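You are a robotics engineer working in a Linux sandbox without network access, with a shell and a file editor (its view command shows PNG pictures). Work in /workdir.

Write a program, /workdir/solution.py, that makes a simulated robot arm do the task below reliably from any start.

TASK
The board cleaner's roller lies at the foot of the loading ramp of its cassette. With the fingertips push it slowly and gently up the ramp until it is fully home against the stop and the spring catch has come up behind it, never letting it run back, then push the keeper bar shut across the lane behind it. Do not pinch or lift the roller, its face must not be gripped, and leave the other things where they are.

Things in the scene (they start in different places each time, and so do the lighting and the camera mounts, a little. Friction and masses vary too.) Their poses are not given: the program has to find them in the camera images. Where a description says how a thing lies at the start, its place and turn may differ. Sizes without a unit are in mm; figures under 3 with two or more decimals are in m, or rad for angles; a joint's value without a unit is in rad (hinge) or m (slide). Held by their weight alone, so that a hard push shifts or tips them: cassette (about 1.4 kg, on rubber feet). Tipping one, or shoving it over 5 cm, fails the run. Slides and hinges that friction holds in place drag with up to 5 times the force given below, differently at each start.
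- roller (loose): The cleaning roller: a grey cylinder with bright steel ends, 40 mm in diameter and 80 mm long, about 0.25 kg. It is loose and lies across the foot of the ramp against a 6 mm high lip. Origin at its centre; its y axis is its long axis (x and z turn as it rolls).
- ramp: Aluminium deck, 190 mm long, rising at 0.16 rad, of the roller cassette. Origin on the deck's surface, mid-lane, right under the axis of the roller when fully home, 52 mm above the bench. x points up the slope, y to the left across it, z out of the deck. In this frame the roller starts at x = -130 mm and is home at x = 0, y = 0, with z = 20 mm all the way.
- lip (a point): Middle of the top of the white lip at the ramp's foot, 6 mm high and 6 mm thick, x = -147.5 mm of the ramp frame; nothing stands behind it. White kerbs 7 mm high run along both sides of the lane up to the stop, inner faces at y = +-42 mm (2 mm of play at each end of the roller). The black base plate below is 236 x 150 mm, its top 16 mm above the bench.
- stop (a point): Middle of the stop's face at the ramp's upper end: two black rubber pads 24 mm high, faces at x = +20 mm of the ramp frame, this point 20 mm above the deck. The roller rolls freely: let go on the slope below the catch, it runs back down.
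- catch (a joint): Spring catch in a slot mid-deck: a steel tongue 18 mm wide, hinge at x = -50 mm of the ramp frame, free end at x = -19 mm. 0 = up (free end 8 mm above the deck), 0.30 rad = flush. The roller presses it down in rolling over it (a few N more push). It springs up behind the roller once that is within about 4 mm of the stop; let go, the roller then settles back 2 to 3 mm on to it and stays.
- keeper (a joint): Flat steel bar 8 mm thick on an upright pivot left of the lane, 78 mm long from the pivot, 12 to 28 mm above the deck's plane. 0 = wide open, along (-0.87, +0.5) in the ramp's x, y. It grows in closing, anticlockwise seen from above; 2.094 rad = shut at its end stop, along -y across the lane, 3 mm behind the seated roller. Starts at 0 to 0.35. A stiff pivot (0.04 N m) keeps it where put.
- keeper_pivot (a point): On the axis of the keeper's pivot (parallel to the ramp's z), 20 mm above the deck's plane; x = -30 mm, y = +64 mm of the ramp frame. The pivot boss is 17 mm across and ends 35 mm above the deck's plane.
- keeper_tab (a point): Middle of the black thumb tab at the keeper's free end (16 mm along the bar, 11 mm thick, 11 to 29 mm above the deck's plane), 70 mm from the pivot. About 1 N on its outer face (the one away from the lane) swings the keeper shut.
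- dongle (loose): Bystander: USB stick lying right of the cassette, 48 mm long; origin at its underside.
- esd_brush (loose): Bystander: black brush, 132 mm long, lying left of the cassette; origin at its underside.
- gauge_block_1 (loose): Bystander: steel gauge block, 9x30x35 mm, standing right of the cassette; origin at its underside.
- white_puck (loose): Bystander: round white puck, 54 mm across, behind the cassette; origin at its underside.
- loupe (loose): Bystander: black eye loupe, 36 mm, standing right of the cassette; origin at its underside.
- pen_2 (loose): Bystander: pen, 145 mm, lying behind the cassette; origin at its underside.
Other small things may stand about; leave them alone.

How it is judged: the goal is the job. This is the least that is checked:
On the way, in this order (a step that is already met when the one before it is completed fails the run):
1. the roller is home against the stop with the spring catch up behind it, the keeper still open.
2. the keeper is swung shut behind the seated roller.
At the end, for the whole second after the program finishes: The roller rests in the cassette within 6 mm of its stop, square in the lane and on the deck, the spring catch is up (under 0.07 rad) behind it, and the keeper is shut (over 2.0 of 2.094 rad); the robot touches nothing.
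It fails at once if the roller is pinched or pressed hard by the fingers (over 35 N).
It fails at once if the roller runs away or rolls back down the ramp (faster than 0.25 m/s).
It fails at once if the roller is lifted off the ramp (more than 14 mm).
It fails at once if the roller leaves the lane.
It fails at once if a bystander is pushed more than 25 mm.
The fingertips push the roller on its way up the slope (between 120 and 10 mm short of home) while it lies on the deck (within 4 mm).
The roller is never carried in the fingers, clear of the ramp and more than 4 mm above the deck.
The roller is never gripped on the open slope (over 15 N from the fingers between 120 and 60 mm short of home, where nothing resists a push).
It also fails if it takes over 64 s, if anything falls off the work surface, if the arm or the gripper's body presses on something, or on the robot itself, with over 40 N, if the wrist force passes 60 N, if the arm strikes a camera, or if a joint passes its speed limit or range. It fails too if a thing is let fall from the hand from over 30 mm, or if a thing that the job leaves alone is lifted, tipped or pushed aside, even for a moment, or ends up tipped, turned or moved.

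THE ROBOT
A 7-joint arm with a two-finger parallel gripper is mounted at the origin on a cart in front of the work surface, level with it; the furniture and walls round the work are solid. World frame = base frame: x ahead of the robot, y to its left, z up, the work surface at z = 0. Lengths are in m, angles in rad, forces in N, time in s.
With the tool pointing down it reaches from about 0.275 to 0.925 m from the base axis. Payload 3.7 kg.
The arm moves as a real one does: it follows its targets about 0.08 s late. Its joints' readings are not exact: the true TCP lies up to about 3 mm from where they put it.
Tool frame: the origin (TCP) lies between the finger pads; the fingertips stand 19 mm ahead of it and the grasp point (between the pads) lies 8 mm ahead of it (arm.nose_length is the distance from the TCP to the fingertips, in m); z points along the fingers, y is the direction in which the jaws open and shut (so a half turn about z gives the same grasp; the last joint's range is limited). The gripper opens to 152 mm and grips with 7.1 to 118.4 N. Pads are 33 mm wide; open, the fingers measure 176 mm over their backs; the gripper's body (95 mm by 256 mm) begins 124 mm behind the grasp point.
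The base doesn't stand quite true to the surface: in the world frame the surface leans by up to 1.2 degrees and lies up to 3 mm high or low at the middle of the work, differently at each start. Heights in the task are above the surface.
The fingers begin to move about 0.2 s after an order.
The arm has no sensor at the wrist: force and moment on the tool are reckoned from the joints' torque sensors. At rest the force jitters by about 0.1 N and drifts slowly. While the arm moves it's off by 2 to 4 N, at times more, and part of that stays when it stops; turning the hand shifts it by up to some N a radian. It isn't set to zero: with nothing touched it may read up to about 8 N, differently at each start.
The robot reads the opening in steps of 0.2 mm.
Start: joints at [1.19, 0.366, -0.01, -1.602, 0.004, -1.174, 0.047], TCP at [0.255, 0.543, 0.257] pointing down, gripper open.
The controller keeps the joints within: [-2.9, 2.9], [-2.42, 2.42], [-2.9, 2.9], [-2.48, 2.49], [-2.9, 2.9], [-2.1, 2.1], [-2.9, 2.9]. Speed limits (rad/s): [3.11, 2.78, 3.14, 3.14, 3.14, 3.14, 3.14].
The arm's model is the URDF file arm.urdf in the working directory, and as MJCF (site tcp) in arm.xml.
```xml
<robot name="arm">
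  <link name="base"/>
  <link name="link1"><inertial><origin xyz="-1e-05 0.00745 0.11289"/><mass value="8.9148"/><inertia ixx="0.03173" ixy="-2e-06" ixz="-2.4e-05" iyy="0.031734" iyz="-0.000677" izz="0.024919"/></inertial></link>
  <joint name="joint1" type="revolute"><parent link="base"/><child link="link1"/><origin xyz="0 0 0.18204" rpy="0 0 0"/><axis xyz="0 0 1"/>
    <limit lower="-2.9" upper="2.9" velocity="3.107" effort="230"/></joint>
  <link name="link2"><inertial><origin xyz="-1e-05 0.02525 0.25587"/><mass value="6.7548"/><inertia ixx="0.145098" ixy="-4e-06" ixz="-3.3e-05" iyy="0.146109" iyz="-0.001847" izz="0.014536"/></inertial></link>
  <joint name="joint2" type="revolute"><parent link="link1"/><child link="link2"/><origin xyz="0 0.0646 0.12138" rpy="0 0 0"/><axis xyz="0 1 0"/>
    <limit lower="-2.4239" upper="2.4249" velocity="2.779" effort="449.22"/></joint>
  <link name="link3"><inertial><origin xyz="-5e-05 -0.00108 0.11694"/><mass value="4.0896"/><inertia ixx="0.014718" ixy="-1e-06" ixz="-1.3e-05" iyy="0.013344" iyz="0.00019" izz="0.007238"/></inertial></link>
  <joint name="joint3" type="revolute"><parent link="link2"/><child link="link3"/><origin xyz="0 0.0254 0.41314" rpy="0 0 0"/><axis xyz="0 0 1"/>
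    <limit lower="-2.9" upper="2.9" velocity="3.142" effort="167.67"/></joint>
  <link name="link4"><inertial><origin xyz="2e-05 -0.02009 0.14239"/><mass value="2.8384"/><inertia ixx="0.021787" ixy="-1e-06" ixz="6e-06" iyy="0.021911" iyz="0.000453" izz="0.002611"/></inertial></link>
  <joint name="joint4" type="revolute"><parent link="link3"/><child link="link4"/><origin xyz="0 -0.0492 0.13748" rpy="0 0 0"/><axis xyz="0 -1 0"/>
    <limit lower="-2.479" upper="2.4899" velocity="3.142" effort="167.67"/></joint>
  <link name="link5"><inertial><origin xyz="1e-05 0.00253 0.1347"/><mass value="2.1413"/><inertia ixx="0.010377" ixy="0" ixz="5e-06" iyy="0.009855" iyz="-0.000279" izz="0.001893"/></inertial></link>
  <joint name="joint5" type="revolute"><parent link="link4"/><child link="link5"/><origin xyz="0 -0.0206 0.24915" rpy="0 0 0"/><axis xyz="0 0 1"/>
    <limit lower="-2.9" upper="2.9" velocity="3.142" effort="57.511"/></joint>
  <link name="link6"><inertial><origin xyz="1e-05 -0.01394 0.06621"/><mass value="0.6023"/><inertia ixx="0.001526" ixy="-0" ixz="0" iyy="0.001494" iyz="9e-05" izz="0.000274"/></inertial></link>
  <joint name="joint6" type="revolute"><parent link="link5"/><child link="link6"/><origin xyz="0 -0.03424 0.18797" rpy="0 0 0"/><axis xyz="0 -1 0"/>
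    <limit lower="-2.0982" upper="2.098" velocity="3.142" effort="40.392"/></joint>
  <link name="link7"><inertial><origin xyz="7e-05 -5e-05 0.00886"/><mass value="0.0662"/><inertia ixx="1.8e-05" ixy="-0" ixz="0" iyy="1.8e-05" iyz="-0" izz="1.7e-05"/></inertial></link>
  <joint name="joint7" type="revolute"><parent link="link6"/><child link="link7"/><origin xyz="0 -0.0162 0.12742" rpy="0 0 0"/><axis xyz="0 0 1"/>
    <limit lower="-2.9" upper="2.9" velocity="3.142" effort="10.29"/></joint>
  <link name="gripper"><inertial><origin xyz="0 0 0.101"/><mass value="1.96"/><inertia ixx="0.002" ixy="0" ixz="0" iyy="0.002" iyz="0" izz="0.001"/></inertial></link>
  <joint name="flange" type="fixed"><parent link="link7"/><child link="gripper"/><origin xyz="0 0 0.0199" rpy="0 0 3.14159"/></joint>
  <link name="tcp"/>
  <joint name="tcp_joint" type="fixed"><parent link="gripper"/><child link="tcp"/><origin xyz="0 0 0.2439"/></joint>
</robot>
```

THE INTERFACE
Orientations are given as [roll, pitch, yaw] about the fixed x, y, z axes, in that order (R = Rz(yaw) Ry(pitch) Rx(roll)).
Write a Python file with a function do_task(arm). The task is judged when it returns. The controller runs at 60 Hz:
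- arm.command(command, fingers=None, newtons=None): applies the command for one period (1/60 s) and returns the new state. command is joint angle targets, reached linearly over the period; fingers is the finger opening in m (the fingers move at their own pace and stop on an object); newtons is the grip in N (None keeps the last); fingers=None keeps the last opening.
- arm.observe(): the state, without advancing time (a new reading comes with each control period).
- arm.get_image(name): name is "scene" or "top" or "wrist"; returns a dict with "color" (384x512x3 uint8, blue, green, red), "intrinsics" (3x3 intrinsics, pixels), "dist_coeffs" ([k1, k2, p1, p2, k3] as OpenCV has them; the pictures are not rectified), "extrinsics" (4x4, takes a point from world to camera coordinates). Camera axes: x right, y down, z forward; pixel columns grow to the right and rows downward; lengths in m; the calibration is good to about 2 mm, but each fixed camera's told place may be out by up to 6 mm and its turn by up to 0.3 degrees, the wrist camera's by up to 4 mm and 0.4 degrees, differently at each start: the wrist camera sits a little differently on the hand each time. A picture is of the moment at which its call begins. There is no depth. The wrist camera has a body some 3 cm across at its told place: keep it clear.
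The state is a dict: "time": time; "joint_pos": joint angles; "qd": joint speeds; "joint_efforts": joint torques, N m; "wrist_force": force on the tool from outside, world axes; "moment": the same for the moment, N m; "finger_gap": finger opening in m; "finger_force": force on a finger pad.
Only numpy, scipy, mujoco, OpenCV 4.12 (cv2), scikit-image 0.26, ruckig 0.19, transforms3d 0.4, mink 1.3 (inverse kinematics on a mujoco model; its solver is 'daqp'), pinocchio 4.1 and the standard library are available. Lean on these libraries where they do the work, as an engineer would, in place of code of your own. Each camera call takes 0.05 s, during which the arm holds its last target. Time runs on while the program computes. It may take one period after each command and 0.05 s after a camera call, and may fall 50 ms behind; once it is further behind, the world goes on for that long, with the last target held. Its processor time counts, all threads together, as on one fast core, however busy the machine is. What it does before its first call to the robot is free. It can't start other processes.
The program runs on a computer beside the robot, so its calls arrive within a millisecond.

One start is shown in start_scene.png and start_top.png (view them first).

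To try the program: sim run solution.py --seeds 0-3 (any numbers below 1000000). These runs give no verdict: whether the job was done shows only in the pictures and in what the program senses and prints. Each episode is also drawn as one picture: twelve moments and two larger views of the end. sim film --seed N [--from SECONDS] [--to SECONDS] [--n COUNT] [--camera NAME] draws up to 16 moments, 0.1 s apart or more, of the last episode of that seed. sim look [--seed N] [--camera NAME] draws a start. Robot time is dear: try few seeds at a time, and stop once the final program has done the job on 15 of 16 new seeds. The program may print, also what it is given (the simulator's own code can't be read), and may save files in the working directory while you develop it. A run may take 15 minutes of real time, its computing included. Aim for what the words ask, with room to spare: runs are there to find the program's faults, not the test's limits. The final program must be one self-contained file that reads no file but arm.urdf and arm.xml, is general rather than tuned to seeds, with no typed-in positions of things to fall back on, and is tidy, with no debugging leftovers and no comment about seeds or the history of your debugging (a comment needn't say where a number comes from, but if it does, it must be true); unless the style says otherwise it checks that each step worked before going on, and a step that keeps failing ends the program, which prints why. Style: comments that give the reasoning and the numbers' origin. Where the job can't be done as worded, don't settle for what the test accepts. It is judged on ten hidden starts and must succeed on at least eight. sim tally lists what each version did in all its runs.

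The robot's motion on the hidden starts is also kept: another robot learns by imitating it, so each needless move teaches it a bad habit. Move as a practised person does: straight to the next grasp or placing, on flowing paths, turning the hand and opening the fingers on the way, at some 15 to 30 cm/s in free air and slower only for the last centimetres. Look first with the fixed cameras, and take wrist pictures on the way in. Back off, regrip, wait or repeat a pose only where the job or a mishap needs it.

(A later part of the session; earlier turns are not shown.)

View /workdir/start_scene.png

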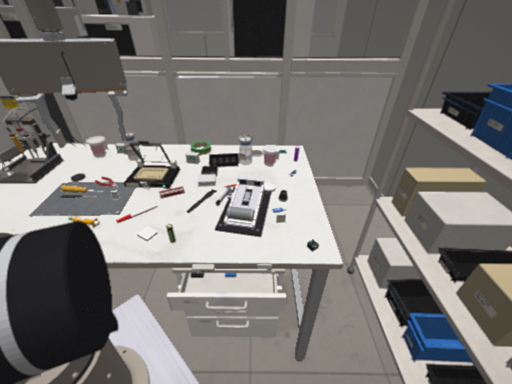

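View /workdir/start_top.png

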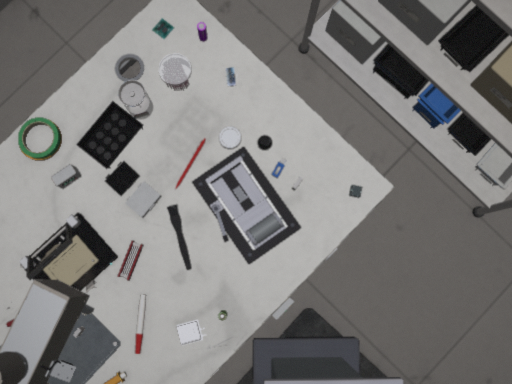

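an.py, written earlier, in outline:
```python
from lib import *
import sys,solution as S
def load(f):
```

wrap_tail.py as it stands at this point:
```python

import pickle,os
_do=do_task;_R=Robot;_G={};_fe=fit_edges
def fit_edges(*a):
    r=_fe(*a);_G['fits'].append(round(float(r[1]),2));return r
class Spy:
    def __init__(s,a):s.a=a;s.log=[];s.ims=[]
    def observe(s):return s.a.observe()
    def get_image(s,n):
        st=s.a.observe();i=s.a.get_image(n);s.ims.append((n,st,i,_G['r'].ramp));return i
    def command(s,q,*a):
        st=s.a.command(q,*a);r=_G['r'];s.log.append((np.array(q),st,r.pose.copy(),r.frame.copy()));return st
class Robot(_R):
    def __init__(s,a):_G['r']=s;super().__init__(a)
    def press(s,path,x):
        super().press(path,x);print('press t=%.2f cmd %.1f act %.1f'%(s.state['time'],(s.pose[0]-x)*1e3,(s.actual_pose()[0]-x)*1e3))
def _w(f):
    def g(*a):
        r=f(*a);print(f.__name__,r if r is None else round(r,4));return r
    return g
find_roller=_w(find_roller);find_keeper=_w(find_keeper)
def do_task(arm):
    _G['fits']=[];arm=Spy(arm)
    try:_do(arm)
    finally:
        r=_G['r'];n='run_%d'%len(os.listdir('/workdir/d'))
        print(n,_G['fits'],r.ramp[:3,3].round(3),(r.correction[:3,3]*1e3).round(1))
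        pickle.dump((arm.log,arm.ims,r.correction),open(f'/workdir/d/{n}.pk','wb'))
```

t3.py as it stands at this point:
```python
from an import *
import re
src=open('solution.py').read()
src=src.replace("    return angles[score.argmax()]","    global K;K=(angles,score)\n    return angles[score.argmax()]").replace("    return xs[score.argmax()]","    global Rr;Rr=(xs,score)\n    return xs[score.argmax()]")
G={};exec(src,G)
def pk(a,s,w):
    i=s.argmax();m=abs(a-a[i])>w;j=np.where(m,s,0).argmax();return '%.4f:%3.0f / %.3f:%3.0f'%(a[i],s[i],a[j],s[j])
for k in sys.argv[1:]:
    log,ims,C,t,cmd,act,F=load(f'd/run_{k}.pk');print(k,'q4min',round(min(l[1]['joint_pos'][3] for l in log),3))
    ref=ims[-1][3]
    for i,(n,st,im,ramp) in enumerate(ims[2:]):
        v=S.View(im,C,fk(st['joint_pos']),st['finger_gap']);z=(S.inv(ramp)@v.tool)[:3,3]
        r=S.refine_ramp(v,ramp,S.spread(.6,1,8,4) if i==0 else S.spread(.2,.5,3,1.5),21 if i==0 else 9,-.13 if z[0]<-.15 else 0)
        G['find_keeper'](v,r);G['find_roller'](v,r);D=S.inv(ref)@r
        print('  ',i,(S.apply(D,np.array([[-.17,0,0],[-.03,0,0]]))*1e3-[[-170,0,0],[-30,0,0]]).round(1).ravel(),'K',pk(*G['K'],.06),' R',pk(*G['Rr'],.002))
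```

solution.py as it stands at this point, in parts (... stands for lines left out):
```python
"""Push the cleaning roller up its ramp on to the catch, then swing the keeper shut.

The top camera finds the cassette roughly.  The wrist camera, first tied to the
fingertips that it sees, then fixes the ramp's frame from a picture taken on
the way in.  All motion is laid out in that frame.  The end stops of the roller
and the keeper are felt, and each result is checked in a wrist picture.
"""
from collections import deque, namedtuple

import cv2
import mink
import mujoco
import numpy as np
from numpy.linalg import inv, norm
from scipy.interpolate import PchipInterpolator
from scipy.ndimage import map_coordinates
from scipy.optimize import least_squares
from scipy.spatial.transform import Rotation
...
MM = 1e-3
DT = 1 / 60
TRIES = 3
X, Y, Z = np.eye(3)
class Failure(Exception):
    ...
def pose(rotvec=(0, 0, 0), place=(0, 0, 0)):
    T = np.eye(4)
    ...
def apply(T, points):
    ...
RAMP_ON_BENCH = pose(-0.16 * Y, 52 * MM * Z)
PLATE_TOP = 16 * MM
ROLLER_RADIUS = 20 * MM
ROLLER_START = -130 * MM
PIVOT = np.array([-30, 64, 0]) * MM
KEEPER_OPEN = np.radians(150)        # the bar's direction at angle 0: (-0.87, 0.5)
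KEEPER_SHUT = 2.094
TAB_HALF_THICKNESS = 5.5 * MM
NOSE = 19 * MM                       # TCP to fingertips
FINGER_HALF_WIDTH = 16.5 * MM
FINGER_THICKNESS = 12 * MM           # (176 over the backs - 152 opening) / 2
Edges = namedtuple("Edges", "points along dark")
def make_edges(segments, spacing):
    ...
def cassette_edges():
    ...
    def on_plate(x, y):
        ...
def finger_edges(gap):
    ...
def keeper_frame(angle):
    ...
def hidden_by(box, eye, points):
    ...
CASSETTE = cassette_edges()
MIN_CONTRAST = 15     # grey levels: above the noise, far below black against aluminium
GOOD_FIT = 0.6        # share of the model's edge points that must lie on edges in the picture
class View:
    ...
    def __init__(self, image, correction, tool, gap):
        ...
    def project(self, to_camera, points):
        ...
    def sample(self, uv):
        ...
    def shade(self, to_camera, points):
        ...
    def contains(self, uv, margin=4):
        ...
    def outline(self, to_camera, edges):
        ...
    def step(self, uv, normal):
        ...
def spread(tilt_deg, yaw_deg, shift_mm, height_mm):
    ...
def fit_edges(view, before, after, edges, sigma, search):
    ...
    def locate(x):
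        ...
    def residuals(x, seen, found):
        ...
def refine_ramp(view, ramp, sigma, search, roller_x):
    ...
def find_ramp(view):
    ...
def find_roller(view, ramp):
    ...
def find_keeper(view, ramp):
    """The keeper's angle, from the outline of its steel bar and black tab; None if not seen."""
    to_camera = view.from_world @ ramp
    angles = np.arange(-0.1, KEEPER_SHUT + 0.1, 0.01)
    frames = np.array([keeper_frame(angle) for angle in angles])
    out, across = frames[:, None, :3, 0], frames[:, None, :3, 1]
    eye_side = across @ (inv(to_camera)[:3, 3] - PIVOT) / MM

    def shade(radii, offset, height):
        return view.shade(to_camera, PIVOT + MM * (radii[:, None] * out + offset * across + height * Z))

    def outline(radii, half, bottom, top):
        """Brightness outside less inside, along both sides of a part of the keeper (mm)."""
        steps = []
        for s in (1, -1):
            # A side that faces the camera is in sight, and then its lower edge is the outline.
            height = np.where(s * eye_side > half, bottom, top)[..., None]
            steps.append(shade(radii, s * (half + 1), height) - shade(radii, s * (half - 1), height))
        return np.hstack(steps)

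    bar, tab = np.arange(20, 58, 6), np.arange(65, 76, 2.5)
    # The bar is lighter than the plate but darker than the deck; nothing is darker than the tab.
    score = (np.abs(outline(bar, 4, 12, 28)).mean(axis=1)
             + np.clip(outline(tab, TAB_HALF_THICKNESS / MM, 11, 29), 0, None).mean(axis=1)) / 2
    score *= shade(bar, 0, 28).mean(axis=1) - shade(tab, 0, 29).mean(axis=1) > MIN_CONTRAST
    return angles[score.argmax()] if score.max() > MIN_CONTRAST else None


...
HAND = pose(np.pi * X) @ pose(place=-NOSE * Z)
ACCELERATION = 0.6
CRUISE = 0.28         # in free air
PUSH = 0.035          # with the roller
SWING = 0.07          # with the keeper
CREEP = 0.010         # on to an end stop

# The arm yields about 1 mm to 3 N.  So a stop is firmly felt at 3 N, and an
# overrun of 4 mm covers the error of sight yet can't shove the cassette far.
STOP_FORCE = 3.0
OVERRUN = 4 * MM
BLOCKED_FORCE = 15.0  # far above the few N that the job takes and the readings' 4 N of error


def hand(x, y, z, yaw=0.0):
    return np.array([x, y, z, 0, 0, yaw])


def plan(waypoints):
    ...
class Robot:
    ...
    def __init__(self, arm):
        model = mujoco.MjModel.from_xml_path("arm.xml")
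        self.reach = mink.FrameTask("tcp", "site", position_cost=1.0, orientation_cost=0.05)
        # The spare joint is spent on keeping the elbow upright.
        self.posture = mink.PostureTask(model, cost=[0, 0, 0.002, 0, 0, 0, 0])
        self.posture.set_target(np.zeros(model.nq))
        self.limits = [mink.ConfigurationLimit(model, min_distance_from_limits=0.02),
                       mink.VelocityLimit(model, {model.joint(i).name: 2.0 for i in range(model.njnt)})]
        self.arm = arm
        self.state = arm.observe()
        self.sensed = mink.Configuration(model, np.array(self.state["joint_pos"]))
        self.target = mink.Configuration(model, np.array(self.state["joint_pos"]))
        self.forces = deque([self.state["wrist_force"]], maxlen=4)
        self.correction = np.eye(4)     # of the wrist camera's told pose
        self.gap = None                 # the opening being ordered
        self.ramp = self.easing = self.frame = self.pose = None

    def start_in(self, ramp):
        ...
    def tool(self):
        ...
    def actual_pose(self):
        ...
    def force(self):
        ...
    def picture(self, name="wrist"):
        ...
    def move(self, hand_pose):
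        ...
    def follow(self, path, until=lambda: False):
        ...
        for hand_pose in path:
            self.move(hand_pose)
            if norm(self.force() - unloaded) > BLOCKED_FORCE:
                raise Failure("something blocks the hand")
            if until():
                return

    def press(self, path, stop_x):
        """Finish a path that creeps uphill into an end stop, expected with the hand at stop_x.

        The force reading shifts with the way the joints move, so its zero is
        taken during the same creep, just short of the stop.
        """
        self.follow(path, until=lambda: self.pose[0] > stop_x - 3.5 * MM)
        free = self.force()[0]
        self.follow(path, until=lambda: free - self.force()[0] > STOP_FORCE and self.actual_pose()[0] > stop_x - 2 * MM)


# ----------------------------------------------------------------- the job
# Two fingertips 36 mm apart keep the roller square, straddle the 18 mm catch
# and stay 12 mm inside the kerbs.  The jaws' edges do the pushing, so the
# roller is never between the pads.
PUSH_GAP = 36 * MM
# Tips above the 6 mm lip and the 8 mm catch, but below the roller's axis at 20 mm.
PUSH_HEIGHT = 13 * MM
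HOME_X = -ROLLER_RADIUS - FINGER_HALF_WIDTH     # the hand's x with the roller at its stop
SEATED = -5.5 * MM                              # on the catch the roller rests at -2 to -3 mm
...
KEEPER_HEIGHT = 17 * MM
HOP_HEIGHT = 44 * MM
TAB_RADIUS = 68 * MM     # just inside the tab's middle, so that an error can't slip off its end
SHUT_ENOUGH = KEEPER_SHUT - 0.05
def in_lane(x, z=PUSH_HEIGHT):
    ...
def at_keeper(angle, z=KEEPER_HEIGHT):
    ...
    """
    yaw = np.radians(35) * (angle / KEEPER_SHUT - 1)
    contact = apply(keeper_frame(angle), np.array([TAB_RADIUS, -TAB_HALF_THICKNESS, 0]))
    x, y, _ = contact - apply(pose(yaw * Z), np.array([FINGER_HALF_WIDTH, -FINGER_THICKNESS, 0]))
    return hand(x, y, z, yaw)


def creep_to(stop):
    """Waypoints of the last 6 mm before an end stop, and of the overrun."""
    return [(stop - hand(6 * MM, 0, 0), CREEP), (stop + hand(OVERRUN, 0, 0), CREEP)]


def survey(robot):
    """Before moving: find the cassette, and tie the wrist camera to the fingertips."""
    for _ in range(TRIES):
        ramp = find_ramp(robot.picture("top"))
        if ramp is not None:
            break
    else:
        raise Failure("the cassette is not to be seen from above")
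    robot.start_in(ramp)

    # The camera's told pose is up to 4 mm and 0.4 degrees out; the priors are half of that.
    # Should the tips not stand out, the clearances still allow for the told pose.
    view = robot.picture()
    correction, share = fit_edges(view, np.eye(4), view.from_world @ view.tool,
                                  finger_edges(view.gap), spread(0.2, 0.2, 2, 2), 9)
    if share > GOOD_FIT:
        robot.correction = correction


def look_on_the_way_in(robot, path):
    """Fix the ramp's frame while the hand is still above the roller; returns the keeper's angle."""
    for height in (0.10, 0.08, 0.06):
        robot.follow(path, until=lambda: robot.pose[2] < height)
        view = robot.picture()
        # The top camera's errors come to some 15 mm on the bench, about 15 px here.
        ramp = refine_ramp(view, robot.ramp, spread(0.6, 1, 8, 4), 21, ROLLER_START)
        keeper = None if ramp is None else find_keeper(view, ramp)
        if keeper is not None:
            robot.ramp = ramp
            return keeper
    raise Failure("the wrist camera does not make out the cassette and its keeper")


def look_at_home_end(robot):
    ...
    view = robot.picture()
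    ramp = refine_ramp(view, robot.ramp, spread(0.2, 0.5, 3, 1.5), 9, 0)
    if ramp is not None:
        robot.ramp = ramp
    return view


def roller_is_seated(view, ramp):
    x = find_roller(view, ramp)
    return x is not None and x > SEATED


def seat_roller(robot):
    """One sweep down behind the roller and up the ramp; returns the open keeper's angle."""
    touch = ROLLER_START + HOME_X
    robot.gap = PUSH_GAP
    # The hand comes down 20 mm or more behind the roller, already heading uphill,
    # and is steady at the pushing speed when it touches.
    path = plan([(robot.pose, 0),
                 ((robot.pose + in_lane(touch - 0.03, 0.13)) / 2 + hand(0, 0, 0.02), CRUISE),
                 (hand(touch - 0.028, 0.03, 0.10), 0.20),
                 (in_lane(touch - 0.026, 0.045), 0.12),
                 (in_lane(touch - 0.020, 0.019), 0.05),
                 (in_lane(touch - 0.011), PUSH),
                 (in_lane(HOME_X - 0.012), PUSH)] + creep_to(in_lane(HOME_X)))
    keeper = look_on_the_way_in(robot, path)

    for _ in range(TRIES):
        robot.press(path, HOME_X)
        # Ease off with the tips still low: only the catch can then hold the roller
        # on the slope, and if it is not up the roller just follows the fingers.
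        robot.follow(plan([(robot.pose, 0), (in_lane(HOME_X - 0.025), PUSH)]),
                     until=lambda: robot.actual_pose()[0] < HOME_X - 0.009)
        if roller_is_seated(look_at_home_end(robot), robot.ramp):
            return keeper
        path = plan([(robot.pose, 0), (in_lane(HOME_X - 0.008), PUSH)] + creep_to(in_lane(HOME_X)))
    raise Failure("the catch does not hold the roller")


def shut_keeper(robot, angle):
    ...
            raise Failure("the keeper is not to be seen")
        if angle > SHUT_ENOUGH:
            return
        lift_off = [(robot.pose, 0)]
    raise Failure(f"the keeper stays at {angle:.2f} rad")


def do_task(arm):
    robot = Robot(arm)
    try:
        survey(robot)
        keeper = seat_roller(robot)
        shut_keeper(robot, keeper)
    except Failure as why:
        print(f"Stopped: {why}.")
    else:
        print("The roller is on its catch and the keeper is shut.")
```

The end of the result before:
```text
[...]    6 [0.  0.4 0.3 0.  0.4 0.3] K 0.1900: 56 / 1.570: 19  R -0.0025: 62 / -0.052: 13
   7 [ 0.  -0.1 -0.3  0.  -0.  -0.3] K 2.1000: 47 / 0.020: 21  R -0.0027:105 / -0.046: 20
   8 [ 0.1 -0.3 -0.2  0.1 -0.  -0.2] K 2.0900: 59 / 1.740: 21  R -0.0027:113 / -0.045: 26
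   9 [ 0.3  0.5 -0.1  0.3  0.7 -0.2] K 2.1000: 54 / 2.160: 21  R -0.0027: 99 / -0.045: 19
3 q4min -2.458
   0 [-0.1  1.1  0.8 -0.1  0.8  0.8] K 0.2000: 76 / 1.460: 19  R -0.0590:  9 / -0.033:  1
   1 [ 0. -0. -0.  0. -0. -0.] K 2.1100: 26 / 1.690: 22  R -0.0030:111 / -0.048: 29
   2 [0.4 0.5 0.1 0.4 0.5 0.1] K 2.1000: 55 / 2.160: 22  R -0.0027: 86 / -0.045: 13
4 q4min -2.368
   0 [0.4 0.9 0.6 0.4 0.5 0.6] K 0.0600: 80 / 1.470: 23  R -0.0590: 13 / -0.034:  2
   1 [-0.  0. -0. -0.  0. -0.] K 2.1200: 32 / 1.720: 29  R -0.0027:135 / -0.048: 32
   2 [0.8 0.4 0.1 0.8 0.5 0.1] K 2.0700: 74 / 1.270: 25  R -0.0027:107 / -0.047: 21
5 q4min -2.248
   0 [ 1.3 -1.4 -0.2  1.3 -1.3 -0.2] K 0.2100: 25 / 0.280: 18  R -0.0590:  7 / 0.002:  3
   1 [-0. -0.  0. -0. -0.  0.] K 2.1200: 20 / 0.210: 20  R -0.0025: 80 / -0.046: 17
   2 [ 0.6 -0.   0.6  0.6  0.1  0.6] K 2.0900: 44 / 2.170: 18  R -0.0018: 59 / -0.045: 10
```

```bash
cd /workdir; python - <<'E'
s=open('solution.py').read()
def rep(a,b):
    global s
    assert s.count(a)==1,a
    s=s.replace(a,b)
def between(a,b,new):
    global s
    i=s.index(a);j=s.index(b,i);s=s[:i]+new+s[j:]
rep("then fixes the ramp's frame from a picture taken on","then fixes the ramp's frame from pictures taken on")
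rep("""    return angles[score.argmax()] if score.max() > MIN_CONTRAST else None""",
"""    # Chance alignments with the kerbs and the slot reach about half a true keeper's score.
    return angles[score.argmax()] if score.max() > 2 * MIN_CONTRAST else None""")
rep("BLOCKED_FORCE = 15.0  # far above the few N that the job takes and the readings' 4 N of error",
    "BLOCKED_FORCE = 20.0  # above the job's few N plus the reading's error, below the roller's 35 N")
rep("        self.reach = mink.FrameTask","        # Place outweighs turn: at the limit of its reach the hand leans rather than strays.\n        self.reach = mink.FrameTask")
rep("min_distance_from_limits=0.02","min_distance_from_limits=0.05")
between("    def press(self","# ----------------------------------------------------------------- the job",'''    def press(self, stop):
        """Creep uphill into an end stop that is expected at this hand pose, until it is felt.

        The force reading shifts with the way the joints move, so it is compared
        with the least resistance met in this same creep, and trusted only once
        the hand is about where the stop was seen.
        """
        readings = []

        def felt():
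            readings.append(self.force()[0])
            return max(readings) - readings[-1] > STOP_FORCE and self.actual_pose()[0] > stop[0] - 0.5 * MM

        self.follow(plan([(self.pose, CREEP), (stop + hand(OVERRUN, 0, 0), CREEP)]), until=felt)


''')
between("def creep_to(stop)","def survey",'''def short_of(stop):
    """The waypoint, 6 mm before an end stop, at which the creep begins."""
    return stop - hand(6 * MM, 0, 0), CREEP


''')
between("def look_on_the_way_in","def roller_is_seated",'''def fix_ramp_from_above(robot, path):
    """Correct the top camera's estimate while the hand is still well above the roller."""
    for height in (0.095, 0.075, 0.06):
        robot.follow(path, until=lambda: robot.pose[2] < height)
        # The top camera's errors come to some 15 mm on the bench, about 15 px here.
        ramp = refine_ramp(robot.picture(), robot.ramp, spread(0.6, 1, 8, 4), 21, ROLLER_START)
        if ramp is not None:
            robot.ramp = ramp
            return
    raise Failure("the wrist camera does not make out the cassette")


def look_closely(robot, roller_x):
    """A wrist picture at low speed, sharp enough to measure in; it also renews the ramp's frame."""
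    view = robot.picture()
    ramp = refine_ramp(view, robot.ramp, spread(0.2, 0.5, 3, 1.5), 9, roller_x)
    if ramp is not None:
        robot.ramp = ramp
    return view


''')
between("def seat_roller","def do_task",'''def reach_behind_roller(robot):
    """Start one sweep down behind the roller and up the ramp, looking on the way.

    Returns the rest of the sweep, and the open keeper's angle.
    """
    touch = ROLLER_START + HOME_X
    robot.gap = PUSH_GAP
    # The hand stays high over the clutter, comes down 20 mm behind the roller already
    # heading uphill, and is steady at the pushing speed when it touches.
    above = hand(touch - 0.026, 0.025, 0.105)
    path = plan([(robot.pose, 0),
                 ((robot.pose + above) / 2 + hand(0, 0, 0.03), CRUISE),
                 (above, 0.17),
                 (in_lane(touch - 0.024, 0.045), 0.12),
                 (in_lane(touch - 0.019, 0.019), 0.05),
                 (in_lane(touch - 0.011), PUSH),
                 (in_lane(HOME_X - 0.012), PUSH),
                 short_of(in_lane(HOME_X))])
    fix_ramp_from_above(robot, path)
    robot.follow(path, until=lambda: robot.pose[2] < 0.019)
    keeper = find_keeper(look_closely(robot, ROLLER_START), robot.ramp)
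    # An unseen keeper is swept up from wide open, which meets it wherever it stands.
    return path, 0.0 if keeper is None else keeper


def seat_roller(robot, path):
    """Push the roller to its stop, and see that it stays when the fingers ease off."""
    home = in_lane(HOME_X)
    for _ in range(TRIES):
        robot.follow(path)
        robot.press(home)
        # Ease off with the tips still low: only the catch can then hold the roller
        # on the slope, and if it is not up the roller just follows the fingers.
        robot.follow(plan([(robot.pose, 0), (in_lane(HOME_X - 0.025), PUSH)]),
                     until=lambda: robot.actual_pose()[0] < HOME_X - 0.009)
        if roller_is_seated(look_closely(robot, 0), robot.ramp):
            return
        path = plan([(robot.pose, 0), ((robot.pose + short_of(home)[0]) / 2, PUSH), short_of(home)])
    raise Failure("the catch does not hold the roller")


def shut_keeper(robot, angle):
    """Hop over the keeper, sweep it shut along its arc, and draw back to look."""
    robot.gap = 0.0
    shut = at_keeper(KEEPER_SHUT)
    lift_off = [(robot.pose, PUSH), (robot.pose + hand(-0.012, 0.002, 0.014), 0.12)]
    for _ in range(TRIES):
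        angle = min(angle, KEEPER_SHUT - 0.2)
        # The fingers loop over the tab and come down 14 mm (0.2 rad) outside it.
        above = at_keeper(angle - 0.12, HOP_HEIGHT)
        crossing = 0.6 * robot.pose + 0.4 * above
        crossing[2] = HOP_HEIGHT
        loop = [(crossing, 0.22), (above, 0.12), (at_keeper(angle - 0.22, 0.032), 0.09),
                (at_keeper(angle - 0.14, KEEPER_HEIGHT + 0.003), SWING)]
        arc = [(at_keeper(a), SWING) for a in np.linspace(angle - 0.02, KEEPER_SHUT - 0.18, 14)]
        robot.follow(plan(lift_off + loop + arc + [short_of(shut)]))
        robot.press(shut)

        # Off the tab first, then up, so as not to drag it.
        robot.follow(plan([(robot.pose, 0),
                           (shut + hand(-0.012, 0, 0.003), 0.10),
                           (shut + hand(-0.025, 0, 0.03), 0.18),
                           (shut + hand(-0.030, 0, 0.06), 0)]))
        view = look_closely(robot, 0)
        if not roller_is_seated(view, robot.ramp):
            raise Failure("the roller is no longer seen on its catch")
        angle = find_keeper(view, robot.ramp)
        if angle is None:
            raise Failure("the keeper is not to be seen")
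        if angle > SHUT_ENOUGH:
            return
        lift_off = [(robot.pose, 0)]
    raise Failure(f"the keeper stays at {angle:.2f} rad")


''')
rep("""        keeper = seat_roller(robot)
""","""        sweep, keeper = reach_behind_roller(robot)
        seat_roller(robot, sweep)
""")
open('solution.py','w').write(s)
w=open('wrap_tail.py').read()
w=w.replace("def press(s,path,x):\n        super().press(path,x);","def press(s,stop):\n        super().press(stop);x=stop[0];")
open('wrap_tail.py','w').write(w)
E
cat > sum.py <<'E'
from an import *
for k in sys.argv[1:]:
    log,ims,C,t,cmd,act,F=load(f'd/run_{k}.pk')
    Fs=np.array([np.convolve(F[:,j],np.ones(4)/4,'same') for j in range(3)]).T
    i1=np.argmax(cmd[:,1]<.001);i2=i1+np.argmax(cmd[i1:,1]>.001);ph=np.zeros(len(t),bool);ph[i1:i2]=1
    lane=ph&(act[:,0]>-.167);v=np.r_[0,np.diff(act[:,0])/np.diff(t)]
    free=np.median(Fs[ph&(act[:,0]>-.172)&(act[:,0]<-.167),0]);sl=ph&(act[:,0]>-.156)&(act[:,0]<-.096)
    kp=(np.arange(len(t))>i2+40)&(cmd[:,2]<.03)
    A=S.inv(ims[4][3])@ims[-1][3];ref=S.refine_ramp(S.View(ims[-1][2],C,fk(ims[-1][1]['joint_pos']),0),ims[-1][3],S.spread(.2,.5,3,1.5),9,0);B=S.inv(ims[4][3])@ref
    print(k,'T %.1f'%t[-1],'lane z %.1f..%.1f |y| %.1f'%(act[lane,2].min()*1e3,act[lane,2].max()*1e3,abs(act[lane,1]).max()*1e3),'vtouch %.0f'%(1e3*v[np.argmax(lane)]),'Fslope %.1f Fmax %.1f'%(free-Fs[sl,0].min(),free-Fs[lane,0].min()),'keeper z>%.1f'%(act[kp,2].min()*1e3),'q4 %.3f'%min(l[1]['joint_pos'][3] for l in log),'shift',(A[:3,3]*1e3).round(1),(B[:3,3]*1e3).round(1),'yaw %.2f'%np.degrees(B[1,0]),'stall',np.diff(t).max().round(2))
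E
cat solution.py wrap_tail.py > spy.py; for s in 100 121 7; do sim run spy.py --seeds $s; done; python sum.py 6 7 8; python an.py d/run_7.pk
```

View /workdir/p.png

```text
seed 100: ran (14.47 s)
  peaks (forces smoothed over 0.04 s; joint_speed as a share of its limit): {'wrist_N': 6.23, 'joint_speed': 0.51}
  printed:
    find_keeper 0.22
    press t=7.85 cmd 2.7 act 1.1
    find_roller -0.0025
    press t=12.35 cmd 3.0 act 1.7
    find_roller -0.0025
    find_keeper 2.1
    The roller is on its catch and the keeper is shut.
    run_6 [1.0, 0.98, 0.99, 1.0, 1.0, 0.98] [0.657 0.14  0.046] [0.1 1.6 0.1]
seed 100 drawn, picture: /workdir/pics/film_7_100.png
1 run
seed 121: ran (14.65 s, 0.05 s of it while the program computed)
  peaks (forces smoothed over 0.04 s; joint_speed as a share of its limit): {'wrist_N': 9.76, 'joint_speed': 0.54}
  printed:
    find_keeper 0.05
    press t=7.83 cmd 2.8 act 0.9
    find_roller -0.0028
    press t=12.53 cmd 2.7 act 1.0
    find_roller -0.0028
    find_keeper 2.1
    The roller is on its catch and the keeper is shut.
    run_7 [1.0, 1.0, 0.99, 0.99, 1.0, 0.97] [0.567 0.194 0.047] [ 2.1 -2.1 -2.1]
seed 121 drawn, picture: /workdir/pics/film_8_121.png
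1 run
seed 7: ran (14.72 s, 0.16 s of it while the program computed)
  peaks (forces smoothed over 0.04 s; joint_speed as a share of its limit): {'wrist_N': 7.04, 'joint_speed': 0.48}
  printed:
    find_keeper 0.28
    press t=8.19 cmd 2.5 act 1.2
    find_roller -0.003
    press t=12.61 cmd 2.7 act 0.7
    find_roller -0.0028
    find_keeper 2.1
    The roller is on its catch and the keeper is shut.
    run_8 [1.0, 0.97, 1.0, 1.0, 0.99, 0.98] [0.625 0.153 0.048] [-0.5  0.3 -1.2]
seed 7 drawn, picture: /workdir/pics/film_9_7.png
1 run
6 T 13.1 lane z 9.5..14.6 |y| 1.0 vtouch 30 Fslope 1.8 Fmax 3.2 keeper z>13.3 q4 -2.240 shift [-0.5  0.1 -0.1] [0.1 0.4 0.4] yaw 0.05 stall 0.07
7 T 13.3 lane z 10.1..15.2 |y| 1.8 vtouch 31 Fslope 2.5 Fmax 4.9 keeper z>14.3 q4 -2.364 shift [-0.1 -0.  -0.9] [ 0.5  0.5 -0.7] yaw 0.08 stall 0.07
8 T 13.4 lane z 9.5..14.7 |y| 2.6 vtouch 30 Fslope 1.2 Fmax 3.4 keeper z>15.9 q4 -2.205 shift [ 0.4 -0.3 -0.6] [ 1.1  0.3 -0.5] yaw 0.09 stall 0.07
stalls [(np.float64(0.0), np.float64(0.167)), (np.float64(2.18), np.float64(0.067)), (np.float64(2.82), np.float64(0.067)), (np.float64(8.3), np.float64(0.067))]
```

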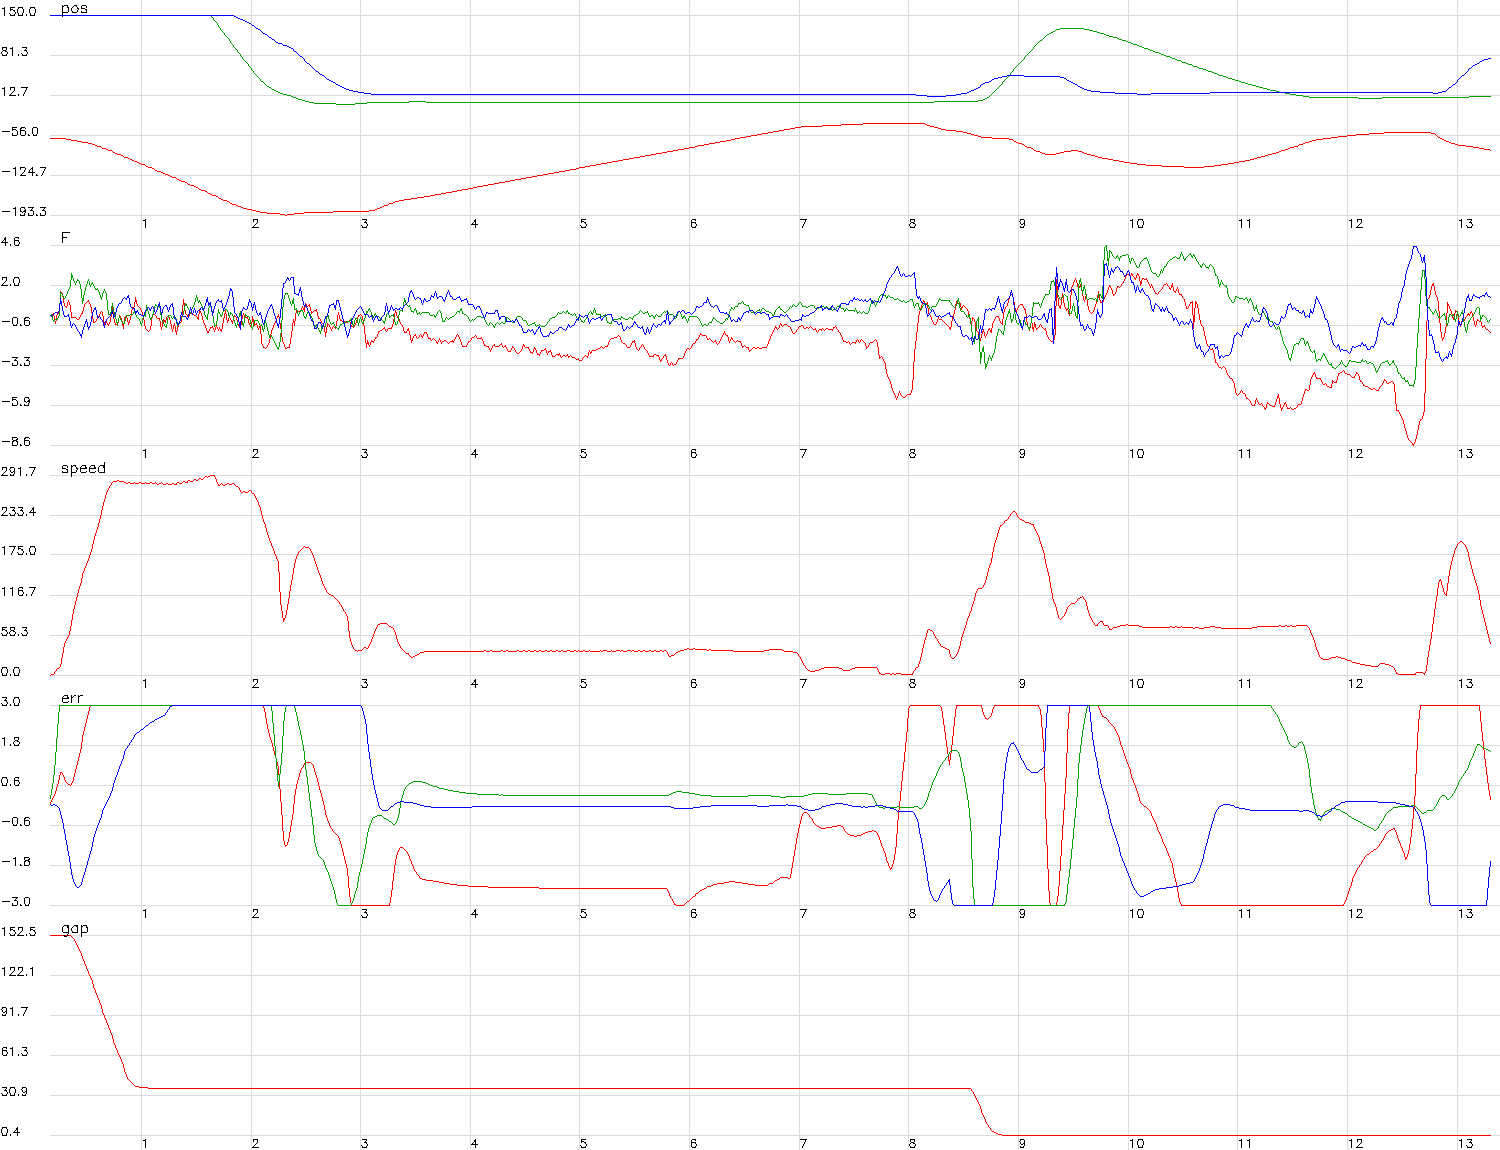

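```bash
cd /workdir; python - <<'E'
s=open('solution.py').read()
def rep(a,b):
    global s
    assert s.count(a)==1,a
    s=s.replace(a,b)
i=s.index("        # The fingers loop over the tab");j=s.index("        arc = [")
s=s[:i]+'''        # The fingers loop over the tab and come down some 14 mm (0.2 rad) outside it.
        outside = at_keeper(angle - 0.22, 0.032)
        above = outside + 0.010 * (robot.pose - outside) / norm((robot.pose - outside)[:2])
        crossing = 0.6 * robot.pose + 0.4 * outside
        above[2] = crossing[2] = HOP_HEIGHT
        loop = [(crossing, 0.22), (above, 0.12), (outside, 0.09),
                (at_keeper(angle - 0.14, KEEPER_HEIGHT + 0.003), SWING)]
'''+s[j:]
rep("""# The arm yields about 1 mm to 3 N.  So a stop is firmly felt at 3 N, and an
# overrun of 4 mm covers the error of sight yet can't shove the cassette far.
STOP_FORCE = 3.0
""","""# While creeping the force reading wanders by about 1 N, so 2.5 N more is a stop.
# The arm yields about 1 mm to 3 N and lags 1 mm; a 4 mm overrun allows for that
# and for 1 to 2 mm of error in the pictures, yet can't shove the cassette far.
STOP_FORCE = 2.5
""")
open('solution.py','w').write(s)
E
cat > sab.py <<'E'

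_so=short_of;_n={'s':0,'p':0};_P=Robot.press
def short_of(stop):
    _n['s']+=1
    return (stop-hand(.018,0,0),CREEP) if _n['s']==1 else _so(stop)
def _press(s,stop):
    _n['p']+=1
    if _n['p'] not in(1,3):_P(s,stop)
Robot.press=_press
E
cat solution.py wrap_tail.py sab.py | sed 's/(in_lane(HOME_X - 0.012), PUSH)/(in_lane(HOME_X - 0.024), PUSH)/' > spy2.py; sim run spy2.py --seeds 8; python an.py d/run_9.pk; python -c "
from an import *
log,ims,C,t,cmd,act,F=load('d/run_9.pk');W=[i[2]['color'][:270,90:420] for i in ims[2:]];W+=[W[0]*0]*(6-len(W))
cv2.imwrite('m.png',cv2.resize(np.vstack([np.hstack(W[:3]),np.hstack(W[3:6])]),None,fx=1.5,fy=1.5,interpolation=cv2.INTER_CUBIC))"
```

View /workdir/p.png

View /workdir/m.png

```text
seed 8: ran (16.6 s)
  peaks (forces smoothed over 0.04 s; joint_speed as a share of its limit): {'wrist_N': 7.14, 'joint_speed': 0.51}
  printed:
    find_keeper 0.01
    find_roller -0.0195
    press t=8.18 cmd 2.5 act 1.2
    find_roller -0.0023
    find_roller -0.0025
    find_keeper 1.99
    press t=14.50 cmd 1.5 act 0.9
    find_roller -0.0025
    find_keeper 2.1
    The roller is on its catch and the keeper is shut.
    run_9 [1.0, 0.98, 1.0, 1.0, 0.98, 1.0, 0.97, 0.98] [0.624 0.154 0.046] [-0.5  0.7 -0.9]
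seed 8 drawn, picture: /workdir/pics/film_10_8.png
1 run
stalls [(np.float64(0.0), np.float64(0.117)), (np.float64(2.43), np.float64(0.067)), (np.float64(3.07), np.float64(0.067)), (np.float64(6.88), np.float64(0.067)), (np.float64(8.65), np.float64(0.067)), (np.float64(12.73), np.float64(0.067))]
```

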